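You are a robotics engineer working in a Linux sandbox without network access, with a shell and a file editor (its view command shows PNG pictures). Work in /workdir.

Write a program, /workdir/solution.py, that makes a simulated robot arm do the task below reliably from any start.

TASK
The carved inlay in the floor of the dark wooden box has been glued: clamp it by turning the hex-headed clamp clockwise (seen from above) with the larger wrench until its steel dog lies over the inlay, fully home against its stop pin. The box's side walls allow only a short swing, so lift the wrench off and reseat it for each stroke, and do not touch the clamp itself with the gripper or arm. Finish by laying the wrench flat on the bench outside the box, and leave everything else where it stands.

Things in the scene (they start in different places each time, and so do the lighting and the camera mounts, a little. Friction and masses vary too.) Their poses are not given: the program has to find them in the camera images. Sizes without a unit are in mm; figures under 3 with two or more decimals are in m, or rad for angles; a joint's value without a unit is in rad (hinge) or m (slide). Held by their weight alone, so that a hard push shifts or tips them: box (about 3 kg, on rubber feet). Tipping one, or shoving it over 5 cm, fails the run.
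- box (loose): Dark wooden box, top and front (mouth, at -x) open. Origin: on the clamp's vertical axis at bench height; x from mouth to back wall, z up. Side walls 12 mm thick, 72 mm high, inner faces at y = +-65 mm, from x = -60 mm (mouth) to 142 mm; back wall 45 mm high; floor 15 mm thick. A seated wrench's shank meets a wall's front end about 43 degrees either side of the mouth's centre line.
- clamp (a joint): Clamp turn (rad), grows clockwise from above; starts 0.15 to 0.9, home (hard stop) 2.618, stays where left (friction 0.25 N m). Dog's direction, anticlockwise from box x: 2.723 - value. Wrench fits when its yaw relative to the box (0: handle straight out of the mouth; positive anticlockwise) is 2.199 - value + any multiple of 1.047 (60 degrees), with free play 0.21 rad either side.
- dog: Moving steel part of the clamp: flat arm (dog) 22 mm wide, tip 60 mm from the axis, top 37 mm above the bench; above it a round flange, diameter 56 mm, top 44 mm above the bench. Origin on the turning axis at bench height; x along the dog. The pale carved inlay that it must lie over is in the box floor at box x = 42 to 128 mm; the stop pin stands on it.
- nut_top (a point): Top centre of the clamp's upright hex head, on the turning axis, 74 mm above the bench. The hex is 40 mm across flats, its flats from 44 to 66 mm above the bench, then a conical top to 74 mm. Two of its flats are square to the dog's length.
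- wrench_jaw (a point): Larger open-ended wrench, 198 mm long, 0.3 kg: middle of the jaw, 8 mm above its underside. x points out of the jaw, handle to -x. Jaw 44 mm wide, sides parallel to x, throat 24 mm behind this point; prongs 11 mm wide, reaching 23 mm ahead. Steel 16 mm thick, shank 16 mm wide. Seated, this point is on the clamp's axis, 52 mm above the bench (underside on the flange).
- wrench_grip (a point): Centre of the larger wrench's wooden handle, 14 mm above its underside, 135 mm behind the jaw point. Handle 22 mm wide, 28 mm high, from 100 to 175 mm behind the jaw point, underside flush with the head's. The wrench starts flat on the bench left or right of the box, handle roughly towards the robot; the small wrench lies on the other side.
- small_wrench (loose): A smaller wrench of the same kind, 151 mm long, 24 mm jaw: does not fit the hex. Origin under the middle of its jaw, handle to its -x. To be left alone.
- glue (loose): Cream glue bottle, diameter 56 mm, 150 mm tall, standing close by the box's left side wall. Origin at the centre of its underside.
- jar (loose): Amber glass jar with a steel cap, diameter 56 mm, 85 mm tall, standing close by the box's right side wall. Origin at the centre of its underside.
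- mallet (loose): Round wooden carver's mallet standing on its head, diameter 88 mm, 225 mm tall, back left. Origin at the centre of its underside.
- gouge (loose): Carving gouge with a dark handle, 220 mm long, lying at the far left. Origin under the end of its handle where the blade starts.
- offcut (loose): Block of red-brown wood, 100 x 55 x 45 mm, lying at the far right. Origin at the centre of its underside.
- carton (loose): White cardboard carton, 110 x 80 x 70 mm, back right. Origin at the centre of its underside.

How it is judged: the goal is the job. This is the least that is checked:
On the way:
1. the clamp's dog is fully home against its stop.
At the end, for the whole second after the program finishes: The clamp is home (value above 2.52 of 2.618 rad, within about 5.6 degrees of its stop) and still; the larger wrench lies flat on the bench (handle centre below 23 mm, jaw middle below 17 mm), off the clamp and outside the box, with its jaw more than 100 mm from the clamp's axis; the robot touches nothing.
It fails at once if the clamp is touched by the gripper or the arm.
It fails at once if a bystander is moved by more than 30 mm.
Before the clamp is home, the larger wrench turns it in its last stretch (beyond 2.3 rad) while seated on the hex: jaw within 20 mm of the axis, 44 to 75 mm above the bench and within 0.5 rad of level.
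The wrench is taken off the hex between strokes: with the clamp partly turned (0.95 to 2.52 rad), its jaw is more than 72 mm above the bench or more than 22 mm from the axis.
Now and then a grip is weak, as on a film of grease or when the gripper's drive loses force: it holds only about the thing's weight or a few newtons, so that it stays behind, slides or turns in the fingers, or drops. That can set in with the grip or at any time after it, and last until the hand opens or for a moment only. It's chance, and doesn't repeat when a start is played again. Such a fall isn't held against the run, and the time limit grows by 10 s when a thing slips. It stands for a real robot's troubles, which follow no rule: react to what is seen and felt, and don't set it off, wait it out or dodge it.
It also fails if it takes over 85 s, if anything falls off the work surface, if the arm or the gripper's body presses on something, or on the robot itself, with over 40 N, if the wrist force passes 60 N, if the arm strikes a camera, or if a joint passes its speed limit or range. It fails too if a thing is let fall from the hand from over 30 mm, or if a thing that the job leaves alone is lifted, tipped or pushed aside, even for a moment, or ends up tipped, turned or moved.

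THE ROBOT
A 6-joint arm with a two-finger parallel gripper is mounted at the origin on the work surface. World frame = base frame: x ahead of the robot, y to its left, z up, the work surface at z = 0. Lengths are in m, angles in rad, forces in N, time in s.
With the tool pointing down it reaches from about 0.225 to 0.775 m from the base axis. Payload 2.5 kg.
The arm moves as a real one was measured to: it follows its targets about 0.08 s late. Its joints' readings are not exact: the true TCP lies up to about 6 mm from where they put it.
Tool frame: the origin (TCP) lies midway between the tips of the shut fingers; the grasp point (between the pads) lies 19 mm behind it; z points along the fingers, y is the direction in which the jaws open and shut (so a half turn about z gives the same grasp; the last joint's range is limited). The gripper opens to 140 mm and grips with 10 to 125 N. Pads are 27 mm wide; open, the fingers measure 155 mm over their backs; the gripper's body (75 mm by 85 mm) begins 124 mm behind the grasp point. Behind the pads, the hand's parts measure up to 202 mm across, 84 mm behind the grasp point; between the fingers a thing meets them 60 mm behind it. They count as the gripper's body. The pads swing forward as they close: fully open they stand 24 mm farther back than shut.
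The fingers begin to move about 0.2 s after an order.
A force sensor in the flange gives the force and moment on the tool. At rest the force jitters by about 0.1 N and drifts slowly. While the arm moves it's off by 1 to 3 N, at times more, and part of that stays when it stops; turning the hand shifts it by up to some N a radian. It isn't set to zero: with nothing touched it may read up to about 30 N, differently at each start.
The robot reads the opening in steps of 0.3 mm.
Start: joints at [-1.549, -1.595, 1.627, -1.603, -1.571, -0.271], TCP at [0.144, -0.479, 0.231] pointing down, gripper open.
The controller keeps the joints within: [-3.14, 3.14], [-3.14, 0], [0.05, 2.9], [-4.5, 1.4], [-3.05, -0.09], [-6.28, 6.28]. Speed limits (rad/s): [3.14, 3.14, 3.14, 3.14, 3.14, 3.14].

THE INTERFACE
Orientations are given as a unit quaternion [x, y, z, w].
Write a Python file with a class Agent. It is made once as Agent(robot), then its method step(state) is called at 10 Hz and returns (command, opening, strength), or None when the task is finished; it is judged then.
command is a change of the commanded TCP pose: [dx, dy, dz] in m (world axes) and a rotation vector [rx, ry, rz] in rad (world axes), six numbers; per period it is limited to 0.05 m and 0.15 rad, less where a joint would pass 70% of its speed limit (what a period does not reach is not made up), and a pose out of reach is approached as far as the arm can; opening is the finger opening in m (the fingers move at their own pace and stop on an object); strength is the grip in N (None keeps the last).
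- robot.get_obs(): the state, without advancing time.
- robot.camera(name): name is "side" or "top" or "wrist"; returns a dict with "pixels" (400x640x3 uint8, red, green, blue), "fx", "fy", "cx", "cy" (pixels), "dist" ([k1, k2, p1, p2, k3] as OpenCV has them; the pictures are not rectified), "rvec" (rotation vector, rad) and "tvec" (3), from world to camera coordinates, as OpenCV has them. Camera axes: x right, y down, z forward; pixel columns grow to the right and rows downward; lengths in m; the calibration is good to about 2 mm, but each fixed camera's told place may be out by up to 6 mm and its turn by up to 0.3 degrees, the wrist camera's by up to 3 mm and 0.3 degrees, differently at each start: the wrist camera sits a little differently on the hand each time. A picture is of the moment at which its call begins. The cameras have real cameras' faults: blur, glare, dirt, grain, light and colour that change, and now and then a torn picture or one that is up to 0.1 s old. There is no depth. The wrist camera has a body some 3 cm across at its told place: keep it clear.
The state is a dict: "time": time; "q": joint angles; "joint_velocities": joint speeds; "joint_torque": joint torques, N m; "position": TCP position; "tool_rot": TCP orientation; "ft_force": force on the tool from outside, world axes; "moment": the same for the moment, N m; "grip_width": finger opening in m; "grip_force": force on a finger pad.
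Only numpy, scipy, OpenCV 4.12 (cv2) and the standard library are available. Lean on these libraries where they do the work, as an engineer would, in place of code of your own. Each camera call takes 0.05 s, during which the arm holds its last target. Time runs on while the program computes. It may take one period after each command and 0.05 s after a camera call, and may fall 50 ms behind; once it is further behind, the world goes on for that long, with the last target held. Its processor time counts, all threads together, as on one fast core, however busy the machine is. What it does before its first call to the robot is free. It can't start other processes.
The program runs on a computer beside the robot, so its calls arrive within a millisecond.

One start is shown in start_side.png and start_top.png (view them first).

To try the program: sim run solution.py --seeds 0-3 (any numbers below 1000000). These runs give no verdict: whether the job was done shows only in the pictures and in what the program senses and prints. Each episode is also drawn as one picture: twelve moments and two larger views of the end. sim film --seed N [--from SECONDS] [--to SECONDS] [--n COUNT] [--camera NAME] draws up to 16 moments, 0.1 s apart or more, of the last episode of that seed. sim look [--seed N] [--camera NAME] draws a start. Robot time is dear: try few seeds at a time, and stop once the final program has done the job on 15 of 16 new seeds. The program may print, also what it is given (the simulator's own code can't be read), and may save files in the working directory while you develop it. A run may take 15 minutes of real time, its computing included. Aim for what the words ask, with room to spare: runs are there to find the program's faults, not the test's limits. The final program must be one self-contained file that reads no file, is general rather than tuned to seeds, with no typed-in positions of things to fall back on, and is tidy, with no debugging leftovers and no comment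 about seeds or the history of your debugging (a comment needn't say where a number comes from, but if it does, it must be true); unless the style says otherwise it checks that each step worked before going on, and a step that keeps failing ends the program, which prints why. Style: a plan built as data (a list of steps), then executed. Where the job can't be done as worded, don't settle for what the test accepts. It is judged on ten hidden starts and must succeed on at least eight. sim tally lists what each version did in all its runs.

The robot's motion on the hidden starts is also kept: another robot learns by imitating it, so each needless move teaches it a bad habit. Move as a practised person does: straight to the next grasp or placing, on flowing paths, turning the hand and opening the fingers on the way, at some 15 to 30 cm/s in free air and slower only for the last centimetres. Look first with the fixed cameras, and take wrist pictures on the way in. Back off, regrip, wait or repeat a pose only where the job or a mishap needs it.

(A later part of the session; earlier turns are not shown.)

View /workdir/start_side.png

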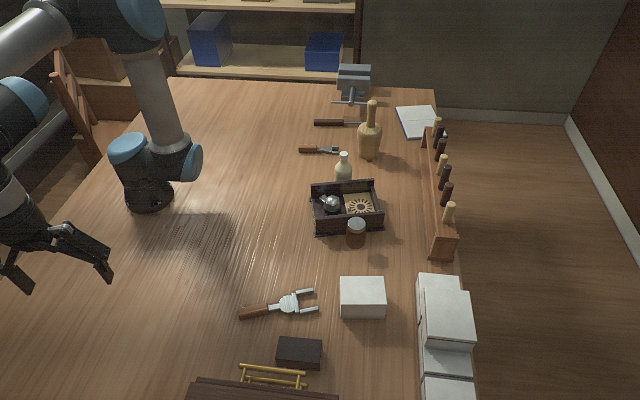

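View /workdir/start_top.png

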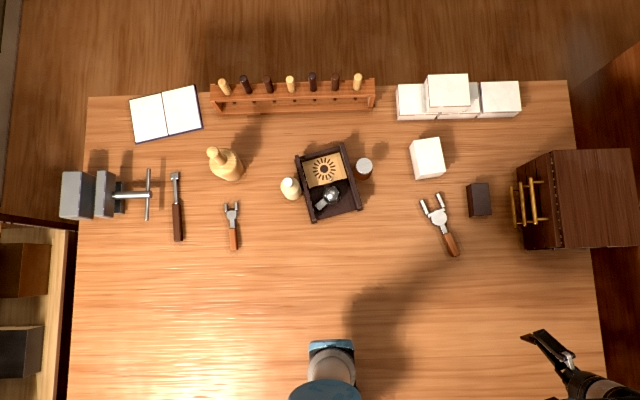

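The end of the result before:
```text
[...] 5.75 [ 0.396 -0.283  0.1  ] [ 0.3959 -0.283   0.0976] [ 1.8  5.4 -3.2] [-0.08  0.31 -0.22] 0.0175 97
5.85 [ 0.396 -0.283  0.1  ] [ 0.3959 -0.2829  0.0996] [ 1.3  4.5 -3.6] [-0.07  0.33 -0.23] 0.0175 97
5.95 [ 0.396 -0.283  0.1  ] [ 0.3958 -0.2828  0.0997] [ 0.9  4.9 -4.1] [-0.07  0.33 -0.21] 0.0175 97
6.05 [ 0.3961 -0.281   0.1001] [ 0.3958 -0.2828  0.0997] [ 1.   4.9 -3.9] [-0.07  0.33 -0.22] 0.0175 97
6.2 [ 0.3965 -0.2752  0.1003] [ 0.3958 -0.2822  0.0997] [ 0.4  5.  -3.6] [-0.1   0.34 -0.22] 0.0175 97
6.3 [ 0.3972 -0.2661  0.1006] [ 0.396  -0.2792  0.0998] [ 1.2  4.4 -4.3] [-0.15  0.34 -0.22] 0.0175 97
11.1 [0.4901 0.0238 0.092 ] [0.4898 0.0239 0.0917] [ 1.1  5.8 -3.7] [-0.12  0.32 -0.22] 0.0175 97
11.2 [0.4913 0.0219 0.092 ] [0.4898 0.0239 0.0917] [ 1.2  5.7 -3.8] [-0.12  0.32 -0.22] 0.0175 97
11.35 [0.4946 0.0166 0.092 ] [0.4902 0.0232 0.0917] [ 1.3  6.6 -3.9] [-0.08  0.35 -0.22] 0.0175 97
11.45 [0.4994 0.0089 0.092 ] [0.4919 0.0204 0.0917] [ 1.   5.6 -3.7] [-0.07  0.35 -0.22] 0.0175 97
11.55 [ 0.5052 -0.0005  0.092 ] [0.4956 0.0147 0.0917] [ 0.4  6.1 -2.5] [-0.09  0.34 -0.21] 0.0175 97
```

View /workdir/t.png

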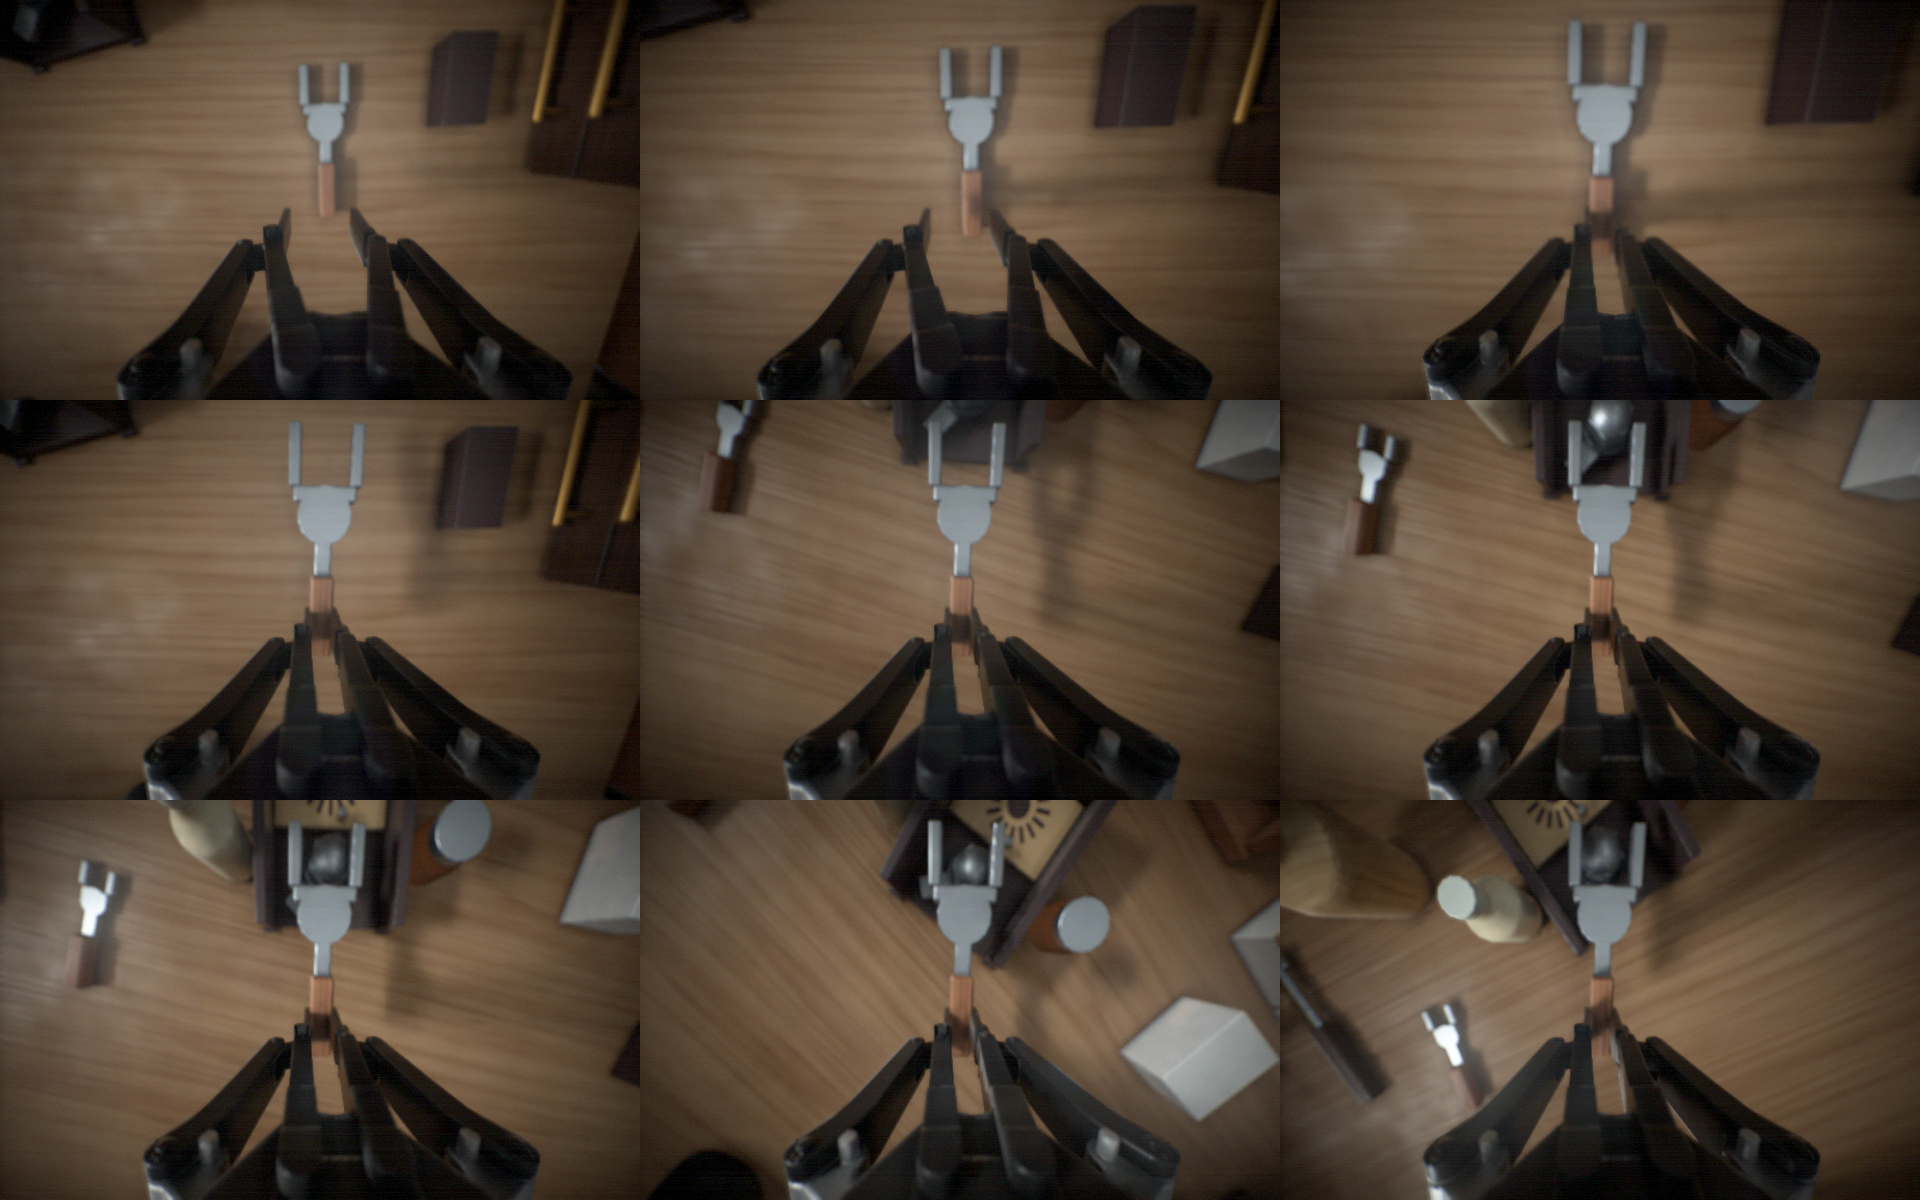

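```bash
cd /workdir; cp d/ex.pk d/ex1.pk; cat > v4.py <<'E'
import pickle,cv2,numpy as np
def orth(c,o,yaw,x0,x1,y0,y1,z,res,g=1):
    xs=np.arange(x1,x0,-res);ys=np.arange(y1,y0,-res)
    X,Y=np.meshgrid(xs,ys,indexing='ij')
    P=np.stack([o[0]+X*np.cos(yaw)-Y*np.sin(yaw),o[1]+X*np.sin(yaw)+Y*np.cos(yaw),X*0+z],-1).reshape(-1,3)
    K=np.array([[c['fx'],0,c['cx']],[0,c['fy'],c['cy']],[0,0,1]])
    uv=cv2.projectPoints(P,c['rvec'],c['tvec'],K,c['dist'])[0].reshape(*X.shape,2).astype('f')
    im=cv2.remap(c['pixels'][:,:,::-1],uv,None,cv2.INTER_CUBIC)
    im=np.clip(255*(im/255.*g)**.7,0,255).astype('u1')
    for x in np.arange(-.2,.2,.01):
        r=int(round((x1-x)/res)); cv2.line(im,(0,r),(14 if round(x*100)%5==0 else 6,r),(0,255,0))
        r=int(round((y1-x)/res)); cv2.line(im,(r,0),(r,14 if round(x*100)%5==0 else 6),(0,255,0))
    return im
L,P=pickle.load(open('d/ex1.pk','rb'));L0,P0=pickle.load(open('d/ex0.pk','rb'))
a=orth(P[2][1]['wrist'],(.531,-.279),.03,-.19,.05,-.05,.05,.016,.00025,1.3)
b=orth(P[6][1]['wrist'],(.6254,.0598),.26,-.09,.15,-.09,.09,.016,.00025,2)
c=orth(P0[7][1]['wrist'],(.60,.0),-.24,-.09,.15,-.1,.1,.016,.00025,1)
n=min(len(a),len(b),len(c));cv2.imwrite('t.png',np.hstack([a[:n],b[:n],c[:n]]))
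f=lambda im,x,y:cv2.resize(im[y:y+160,x:x+200,::-1],None,fx=4,fy=4,interpolation=cv2.INTER_CUBIC)
s=pickle.load(open('d/s0.pk','rb'))
cv2.imwrite('w.png',np.vstack([np.hstack([f(P0[6][1]['wrist']['pixels'],300,0),f(P0[7][1]['wrist']['pixels'],320,20)]),np.hstack([f(s['top']['pixels'],220,100),f(s['side']['pixels'],250,120)])]))
E
python3 v4.py
```

View /workdir/t.png

View /workdir/w.png

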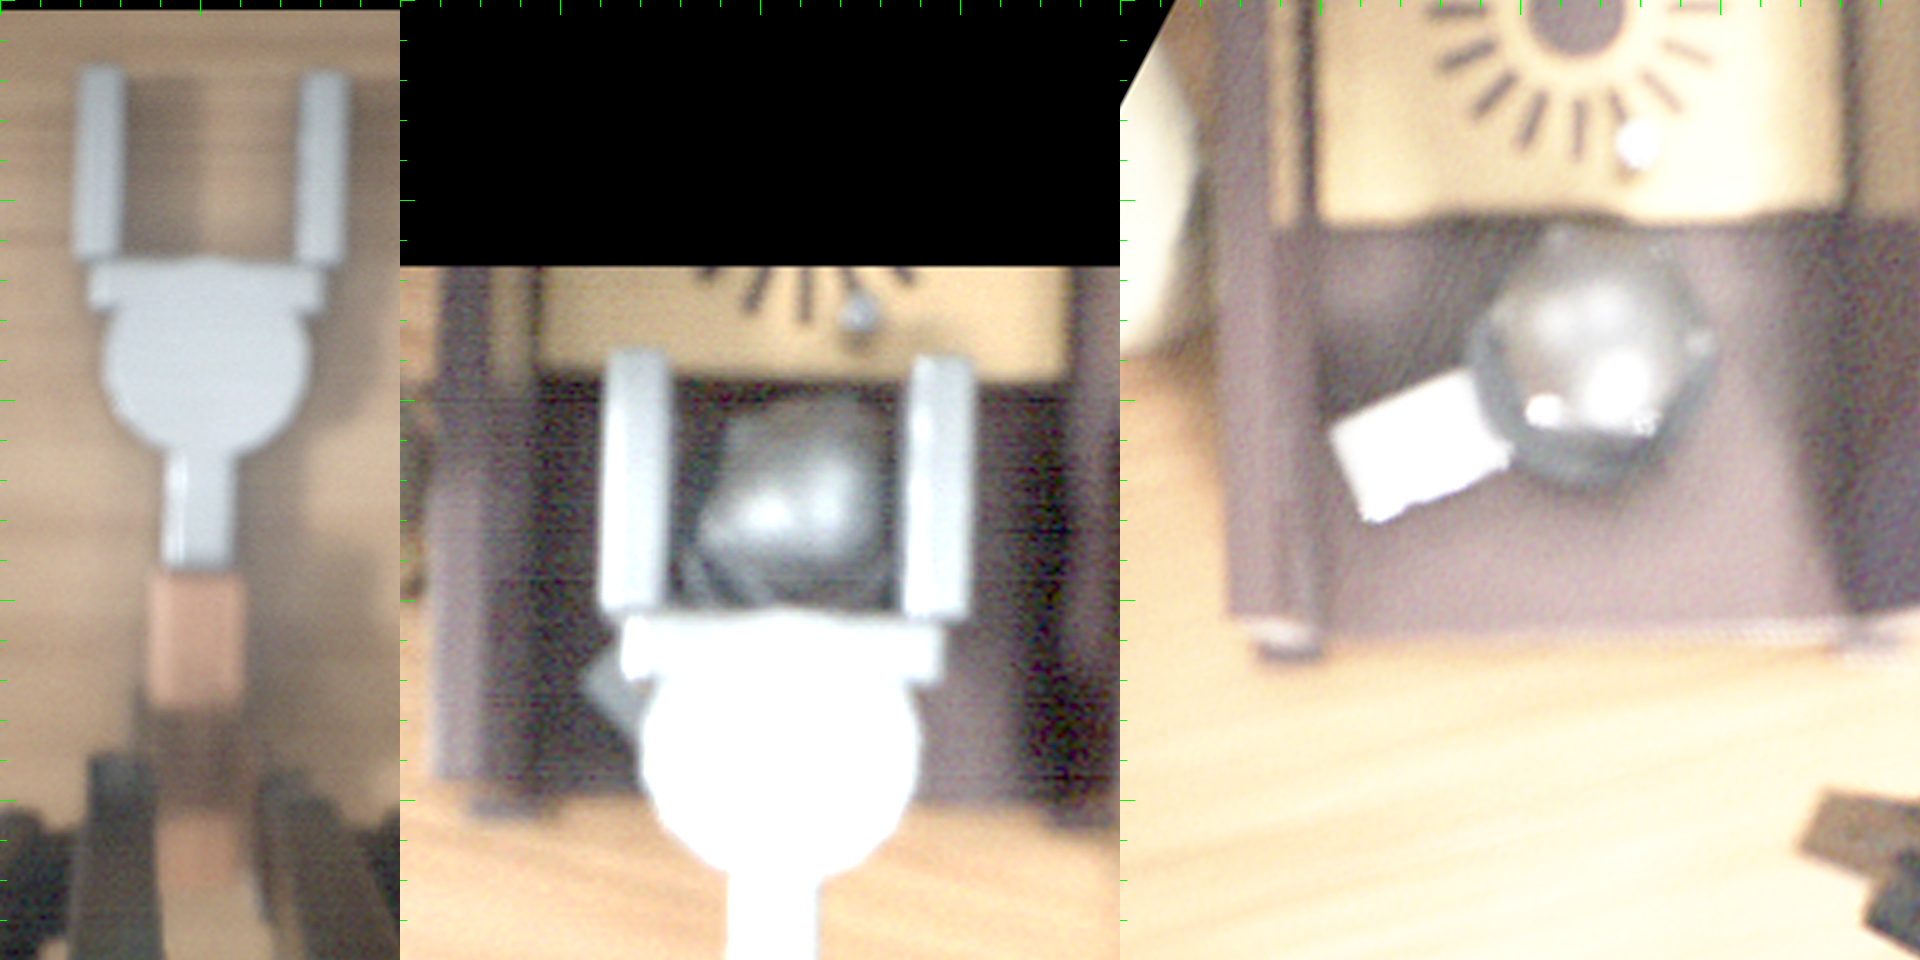

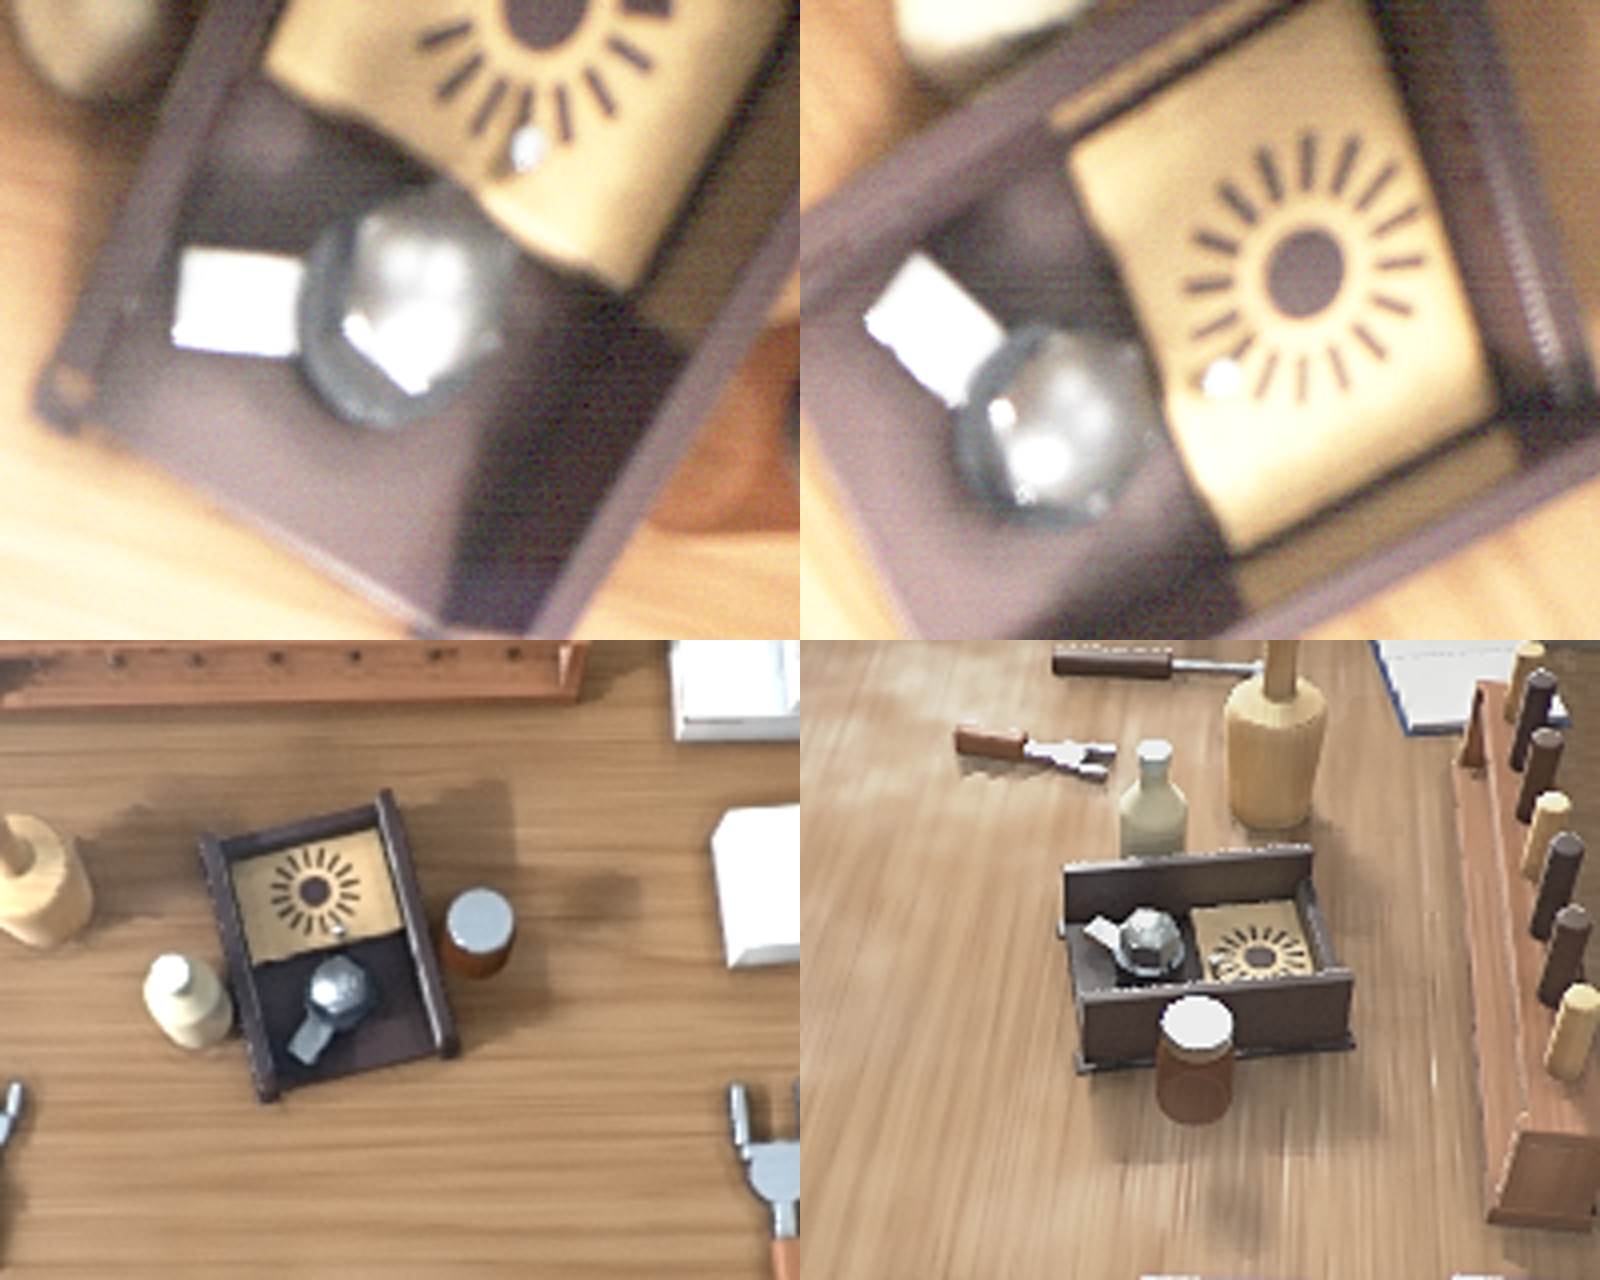

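```bash
cd /workdir; cat > vis.py <<'E'
from collections import namedtuple

import cv2
import numpy as np
from scipy.spatial.transform import Rotation

cv2.setNumThreads(1)
MM = 1e-3

# ---------------------------------------------------------------- poses (4 x 4 matrices)


def pose(xyz=(0, 0, 0), rotvec=(0, 0, 0)):
    T = np.eye(4)
    T[:3, :3] = cv2.Rodrigues(np.array(rotvec, float))[0]
    T[:3, 3] = xyz
    return T


def level(xyz, yaw):
    return pose(xyz, (0, 0, yaw))


def yaw_of(T):
    return np.arctan2(T[1, 0], T[0, 0])


def rotvec_of(R):
    return Rotation.from_matrix(R[:3, :3]).as_rotvec()


def apply(T, points):
    return points @ T[:3, :3].T + T[:3, 3]


inv = np.linalg.inv

# ---------------------------------------------------------------- edge models

# Points on horizontal edges, each with its outward normal and its shade (+1: the inside is
# brighter, -1: darker, 0: either), and the blocks (low corner, high corner) that hide things.
Model = namedtuple("Model", "points normals shade blocks")


def line(a, b, z, shade=0, step=4.0):
    """Edge from a to b (mm) at height z, the inside to its left."""
    a, b = np.array(a, float), np.array(b, float)
    length = np.linalg.norm(b - a)
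    n = max(2, round(length / step))
    d = (b - a) / length
    return [(*(a + (b - a) * (i + 0.5) / n), z, d[1], -d[0], shade) for i in range(n)]


def arc(centre, radius, start, stop, z, shade=0, step=4.0):
    n = round(radius * (stop - start) / step)
    angles = start + (stop - start) * (np.arange(n) + 0.5) / n
    return [(centre[0] + radius * c, centre[1] + radius * s, z, c, s, shade)
            for c, s in zip(np.cos(angles), np.sin(angles))]


def mirrored(rows):
    return rows + [(x, -y, z, nx, -ny, shade) for x, y, z, nx, ny, shade in rows]


def model(rows, blocks, origin=(0, 0, 0)):
    rows = np.array(rows)
    normals = np.c_[rows[:, 3:5], np.zeros(len(rows))]
    blocks = np.array(blocks, float).reshape(-1, 2, 3)
    return Model((rows[:, :3] - origin) * MM, normals, rows[:, 5], (blocks - origin) * MM)


def sunburst():
    rows = arc((85, 0), 12, 0, 2 * np.pi, 16, -1)
    return rows


# The wrench's frame is at the centre of its handle; JAW is the jaw point in that frame.
WRENCH = model(
    mirrored(line((23, 33), (-24, 33), 16) + line((-24, 22), (23, 22), 16)
             + line((23, 23), (23, 32), 16) + line((-24, 0), (-24, 20), 16)
             + line((-26, 29), (-35, 29), 16) + arc((-49, 0), 26, 1.25, 2.75, 16)
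             + line((-76, 8), (-98, 8), 16) + line((-100, 11), (-175, 11), 28)
             + line((-100, 0), (-100, 9), 28) + line((-175, 9), (-175, 0), 28)),
    [(-24, 22, 0, 23, 33, 16), (-24, -33, 0, 23, -22, 16), (-75, -28, 0, -24, 28, 16),
     (-100, -8, 0, -75, 8, 16), (-175, -11, 0, -100, 11, 28)],
    origin=(-135, 0, 14))
JAW = pose((135 * MM, 0, -6 * MM))

BOX = model(
    mirrored(line((140, 77), (-58, 77), 72, -1, 5) + line((-60, 60), (-60, 0), 15, -1, 5)
             + line((42, 60), (42, 0), 16, 1, 5) + line((128, 0), (128, 60), 16, 1, 5)
             + line((125, 64), (45, 64), 16, 1, 5) + line((142, 0), (142, 60), 45, -1, 5))
    + sunburst(),
    [(-60, 65, 0, 142, 77, 72), (-60, -77, 0, 142, -65, 72), (130, -65, 0, 142, 65, 45),
     (-21, -21, 44, 21, 21, 68)])

DOG = model(
    mirrored(line((59, 11), (29, 11), 37, step=2.5) + line((60, 0), (60, 10), 37, step=2.5)),
    [(26, -11, 28, 60, 11, 37), (-19, -19, 44, 19, 19, 66)])

# The fingers and their links, in the tool frame.
HAND = model([(0,) * 6], [(-15, -45, -70, 15, 45, 0), (-22, -100, -150, 22, 100, -60)])


def hidden(points, eye, T, blocks, margin):
    """Which points have one of the blocks (at pose T) between them and the eye."""
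    local = inv(T)
    p, e = apply(local, points), apply(local, eye)
    ray = (e - p + 1e-9)[:, None]
    a = (blocks[:, 0] - margin - p[:, None]) / ray
    b = (blocks[:, 1] + margin - p[:, None]) / ray
    enter, leave = np.minimum(a, b).max(2), np.maximum(a, b).min(2)
    return ((enter < leave) & (leave > 0) & (enter < 1)).any(1)


class View:
    """One camera picture, as brightness and colour gradients, with its calibration."""

    def __init__(self, shot):
        self.K = np.array([[shot["fx"], 0, shot["cx"]], [0, shot["fy"], shot["cy"]], [0, 0, 1]])
        T = pose(shot["tvec"], shot["rvec"])
        self.P = self.K @ T[:3]
        self.eye = inv(T)[:3, 3]
        self.covers = []
        pixels = shot["pixels"]
        if np.any(shot["dist"]):
            pixels = cv2.undistort(pixels, self.K, np.array(shot["dist"]))
        self.size = np.array(pixels.shape[1::-1])
        rgb = cv2.sqrt(cv2.GaussianBlur(pixels.astype(np.float32), (0, 0), 0.8) + 4)
        bright, warm = cv2.split(cv2.transform(rgb, np.array([[0.3, 0.4, 0.3], [1.2, 0, -1.2]])))
        image = cv2.merge([bright, cv2.GaussianBlur(warm, (0, 0), 0.7)])
        gx, gy = (cv2.Sobel(image, -1, *d, scale=1 / 8) for d in ((1, 0), (0, 1)))
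        self.gradient = cv2.merge([gx, gy])
        self.noise = float(np.median(np.linalg.norm(self.gradient[::5, ::5], axis=2))) + 0.01
        self.fields = {}

    def project(self, points):
        h = points @ self.P[:, :3].T + self.P[:, 3]
        return h[..., :2] / h[..., 2:]

    def outline(self, shape, T):
        """Pixel positions and unit normals of a model's edge points."""
        points = apply(T, shape.points)
        normals = shape.normals @ T[:3, :3].T
        uv = self.project(points)
        along = self.project(points + MM * np.cross(T[:3, 2], normals)) - uv
        n = np.c_[-along[:, 1], along[:, 0]]
        return uv, n / np.linalg.norm(n, axis=1, keepdims=True)

    def visible(self, shape, T):
        points = apply(T, shape.points)
        uv = self.project(points)
        seen = ((uv > 3) & (uv < self.size - 4)).all(1)
        seen &= ~hidden(points, self.eye, T, shape.blocks, -0.5 * MM)
        for other, T_other, margin in self.covers:
            seen &= ~hidden(points, self.eye, T_other, other.blocks, margin)
        return seen

    def field(self, blur):
        """Edge strength (0 to 1) and doubled edge direction as one complex image."""
        if 0 not in self.fields:
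            bx, wx, by, wy = cv2.split(self.gradient)
            xx, yy, xy = bx * bx + wx * wx, by * by + wy * wy, bx * by + wx * wy
            norm = xx + yy + np.float32((2.5 * self.noise) ** 2)
            self.fields[0] = cv2.merge([(xx - yy) / norm, 2 * xy / norm])
        if blur not in self.fields:
            self.fields[blur] = cv2.GaussianBlur(self.fields[0], (0, 0), blur)
        return self.fields[blur].view(np.complex64)[..., 0]

    def scores(self, shape, T, shifts, blur=0, stride=1):
        """How well the model's edges match at pose T, moved by each of the world shifts."""
        seen = np.flatnonzero(self.visible(shape, T))[::stride]
        _, n = self.outline(shape, T)
        turn = ((n[seen, 0] - 1j * n[seen, 1]) ** 2).astype(np.complex64)
        h = (apply(T, shape.points[seen]) @ self.P[:, :3].T + self.P[:, 3]).astype(np.float32)
        d = (shifts @ self.P[:, :3].T).astype(np.float32)
        depth = d[:, 2:] + h[:, 2]
        u, v = (np.clip((d[:, i:i + 1] + h[:, i]) / depth + 0.5, 0, self.size[i] - 1).astype(np.int32)
                for i in (0, 1))
        found = self.field(blur).ravel().take(v * int(self.size[0]) + u)
        return (found @ turn).real / max(len(seen), 0.4 * len(shape.points) / stride)

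    def score(self, shape, T):
        return float(self.scores(shape, T, np.zeros((1, 3)))[0])

    def find_edges(self, uv, n, shade, reach):
        """Distance along each normal to the likeliest edge within reach, and its strength."""
        steps = np.arange(-reach - 0.5, reach + 0.6, 0.5)
        at = (uv[:, None] + steps[:, None] * n[:, None]).astype(np.float32)
        side = np.c_[-n[:, 1], n[:, 0]][:, None].astype(np.float32)
        g = sum(cv2.remap(self.gradient, at + k * side, None, cv2.INTER_LINEAR) for k in (-1, 0, 1)) / 3
        g = g[..., :2] * n[:, :1, None] + g[..., 2:] * n[:, 1:, None]
        s = np.where(shade[:, None] == 0, np.linalg.norm(g, axis=2), -shade[:, None] * g[..., 0])
        left, mid, right = s[:, :-2], s[:, 1:-1], s[:, 2:]
        merit = (mid > left) * (mid >= right) * mid * np.exp(-(steps[1:-1] / reach) ** 2)
        i, k = np.arange(len(uv)), merit.argmax(1)
        left, mid, right = left[i, k], mid[i, k], right[i, k]
        offset = steps[1:-1][k] + 0.25 * (right - left) / np.maximum(2 * mid - left - right, 1e-6)
        strength = (merit[i, k] > 0) * mid ** 2 / (mid ** 2 + (3 * self.noise) ** 2)
        return np.clip(offset, -reach, reach), strength


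def fit(views, shape, T, spread, reaches=(5, 4, 3, 2, 2), prior=None):
    """Pull a model at pose T onto the pictures' edges. spread: how far the pose may be from the
    prior (T by default), along and about the model's axes."""
    prior = T if prior is None else prior
    stiffness = np.diag(1 / np.array(spread) ** 2)
    masks = [view.visible(shape, T) for view in views]
    nudges = [pose(d[:3], d[3:]) for d in 1e-4 * np.eye(6)]
    for reach in reaches:
        gap = inv(prior) @ T
        A, b = stiffness.copy(), -stiffness @ np.r_[gap[:3, 3], rotvec_of(gap)]
        for view, seen in zip(views, masks):
            if not seen.any():
                continue
            uv, n = (a[seen] for a in view.outline(shape, T))
            offset, strength = view.find_edges(uv, n, shape.shade[seen], reach)
            moved = view.project(np.array([apply(T @ d, shape.points[seen]) for d in nudges]))
            J = ((moved - uv) * n).sum(2).T / 1e-4
            # An edge whose side face is turned to the camera is less sharply defined.
            sight = apply(inv(T), view.eye) - shape.points[seen]
            facing = (sight * shape.normals[seen]).sum(1) > 0
            weight = strength / (1 + (offset / (0.4 * reach)) ** 2) * np.where(facing & (shape.shade[seen] == 0), 0.15, 0.5)
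            A += J.T @ (weight[:, None] * J)
            b += J.T @ (weight * offset)
        d = np.linalg.solve(A, b)
        T = T @ pose(d[:3], d[3:])
    return T


def grid(half_x, half_y, step):
    x, y = (np.arange(-h, h + 1e-9, step) for h in (half_x, half_y))
    return np.array(np.meshgrid(x, y, [0.0])).reshape(3, -1).T


def search(view, shape, poses, shifts, blur, count, stride=2):
    """The best few distinct placements among the poses, each tried at every shift."""
    table = np.array([view.scores(shape, T, shifts, blur, stride) for T in poses])
    best, which = table.max(0), table.argmax(0)
    found = []
    for _ in range(count):
        i = best.argmax()
        found.append(pose(shifts[i]) @ poses[which[i]])
        best[np.linalg.norm(shifts - shifts[i], axis=1) < 0.015] = -1
    return found


ON_BENCH = (0.02, 0.02, 1e-4, 1e-4, 1e-4, 0.3)


def locate(views, shape, poses, shifts):
    """Find a thing lying level in the fixed cameras' pictures: (pose, match)."""
    results = []
    for guess in [T for view in views for T in search(view, shape, poses, shifts, 1.5, 3)]:
        fits = [fit([view], shape, guess, ON_BENCH, (4, 3, 2, 1.5)) for view in views]
        matches = [view.score(shape, T) for view, T in zip(views, fits)]
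        results.append((fits, matches))
    return max(results, key=lambda r: sum(r[1]))
E
cat > dv.py <<'E'
import pickle,time,sys,glob
from vis import *
np.set_printoptions(precision=4,suppress=True,linewidth=200)
def draw(view,shot,items,z=3,box=None):
    im=shot['pixels'][:,:,::-1]
    if np.any(shot['dist']): im=cv2.undistort(im,view.K,shot['dist'])
    im=(255*(im/255.)**.7).astype('u1')
    im=cv2.resize(im,None,fx=z,fy=z,interpolation=cv2.INTER_CUBIC)
    for sh,T,col in items:
        uv,n=view.outline(sh,T); s=view.visible(sh,T)
        for p in uv[s]: cv2.circle(im,tuple(np.round((p+.5)*z-.5).astype(int)),1,col,-1)
    if box is not None:
        x,y,w,h=box; x=int(np.clip(x-w/2,0,640-w)); y=int(np.clip(y-h/2,0,400-h)); im=im[y*z:(y+h)*z,x*z:(x+w)*z]
    return im
def sheet(T,n,f='t.png'):
    T=list(T)
    while len(T)%n: T.append(T[0]*0)
    cv2.imwrite(f,np.vstack([np.hstack(T[i:i+n]) for i in range(0,len(T),n)]))
E
cat > t1.py <<'E'
from dv import *
out=[]
for k in range(12):
    o=pickle.load(open(f'd/s{k}.pk','rb')); t=time.process_time()
    V=[View(o[n]) for n in('top','side')]
    fb,mb=locate(V,BOX,[level((.6,0,0),a) for a in np.arange(-.6,.61,.1)],grid(.18,.24,.008)); t1=time.process_time()
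    fw,mw=locate(V,WRENCH,[level((.42,0,.014),a) for a in np.arange(-.8,.81,.1)],grid(.18,.5,.008))
    print(k,round(t1-t,2),round(time.process_time()-t1,2),np.round(mb,2),np.round(mw,2),*[np.r_[T[:2,3],yaw_of(T)].round(3) for T in fb+fw])
    for v,n,b,w in zip(V,('top','side'),fb,fw):
        out.append(draw(v,o[n],[(BOX,b,(0,255,0))],3,(*v.project(apply(b,np.array([.04,0,.03]))),100,100)))
        out.append(draw(v,o[n],[(WRENCH,w,(0,255,0))],3,(*v.project(apply(w,np.array([.06,0,0]))),100,100)))
sheet(out,8)
E
OMP_NUM_THREADS=1 python3 t1.py
```

View /workdir/t.png

```text
0 0.13 0.15 [0.79 0.52] [0.81 0.6 ] [0.628 0.064 0.199] [0.632 0.059 0.233] [ 0.397 -0.283  0.035] [ 0.405 -0.298  0.121]
1 0.13 0.17 [0.76 0.58] [0.75 0.66] [ 0.647 -0.028 -0.225] [ 0.641 -0.032 -0.111] [0.465 0.307 0.042] [0.457 0.305 0.046]
2 0.13 0.15 [0.7  0.77] [0.65 0.77] [ 0.626 -0.021 -0.199] [ 0.622 -0.018 -0.155] [ 0.452 -0.276 -0.184] [ 0.452 -0.276 -0.167]
3 0.13 0.16 [0.83 0.7 ] [0.68 0.55] [ 0.652  0.033 -0.096] [ 0.652  0.04  -0.062] [ 0.435  0.351 -0.396] [ 0.433  0.354 -0.455]
4 0.14 0.16 [0.83 0.53] [0.66 0.5 ] [ 0.657 -0.002 -0.203] [ 0.658 -0.001 -0.157] [0.427 0.282 0.295] [0.426 0.279 0.311]
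5 0.14 0.18 [0.84 0.72] [0.67 0.61] [ 0.608 -0.031  0.036] [ 0.609 -0.034  0.09 ] [0.431 0.276 0.175] [0.435 0.268 0.199]
6 0.12 0.14 [0.81 0.74] [0.79 0.65] [0.625 0.049 0.151] [0.621 0.046 0.179] [ 0.433  0.339 -0.307] [ 0.429  0.324 -0.253]
7 0.12 0.15 [0.7  0.73] [0.53 0.81] [ 0.635 -0.019 -0.06 ] [ 0.638 -0.015 -0.042] [ 0.409 -0.355  0.199] [ 0.413 -0.35   0.162]
8 0.13 0.16 [0.56 0.79] [0.62 0.77] [ 0.663 -0.017  0.115] [ 0.653 -0.022  0.188] [ 0.443 -0.253 -0.373] [ 0.435 -0.256 -0.37 ]
9 0.13 0.16 [0.82 0.73] [0.68 0.59] [ 0.64   0.041 -0.132] [ 0.636  0.044 -0.113] [ 0.433 -0.348  0.229] [ 0.43  -0.346  0.154]
10 0.12 0.15 [0.75 0.68] [0.62 0.52] [ 0.604 -0.002 -0.222] [ 0.607  0.002 -0.211] [0.461 0.231 0.358] [0.467 0.237 0.267]
11 0.11 0.13 [0.81 0.69] [0.76 0.6 ] [ 0.663 -0.034 -0.179] [ 0.658 -0.025 -0.177] [ 0.41   0.322 -0.049] [0.407 0.312 0.01 ]
```

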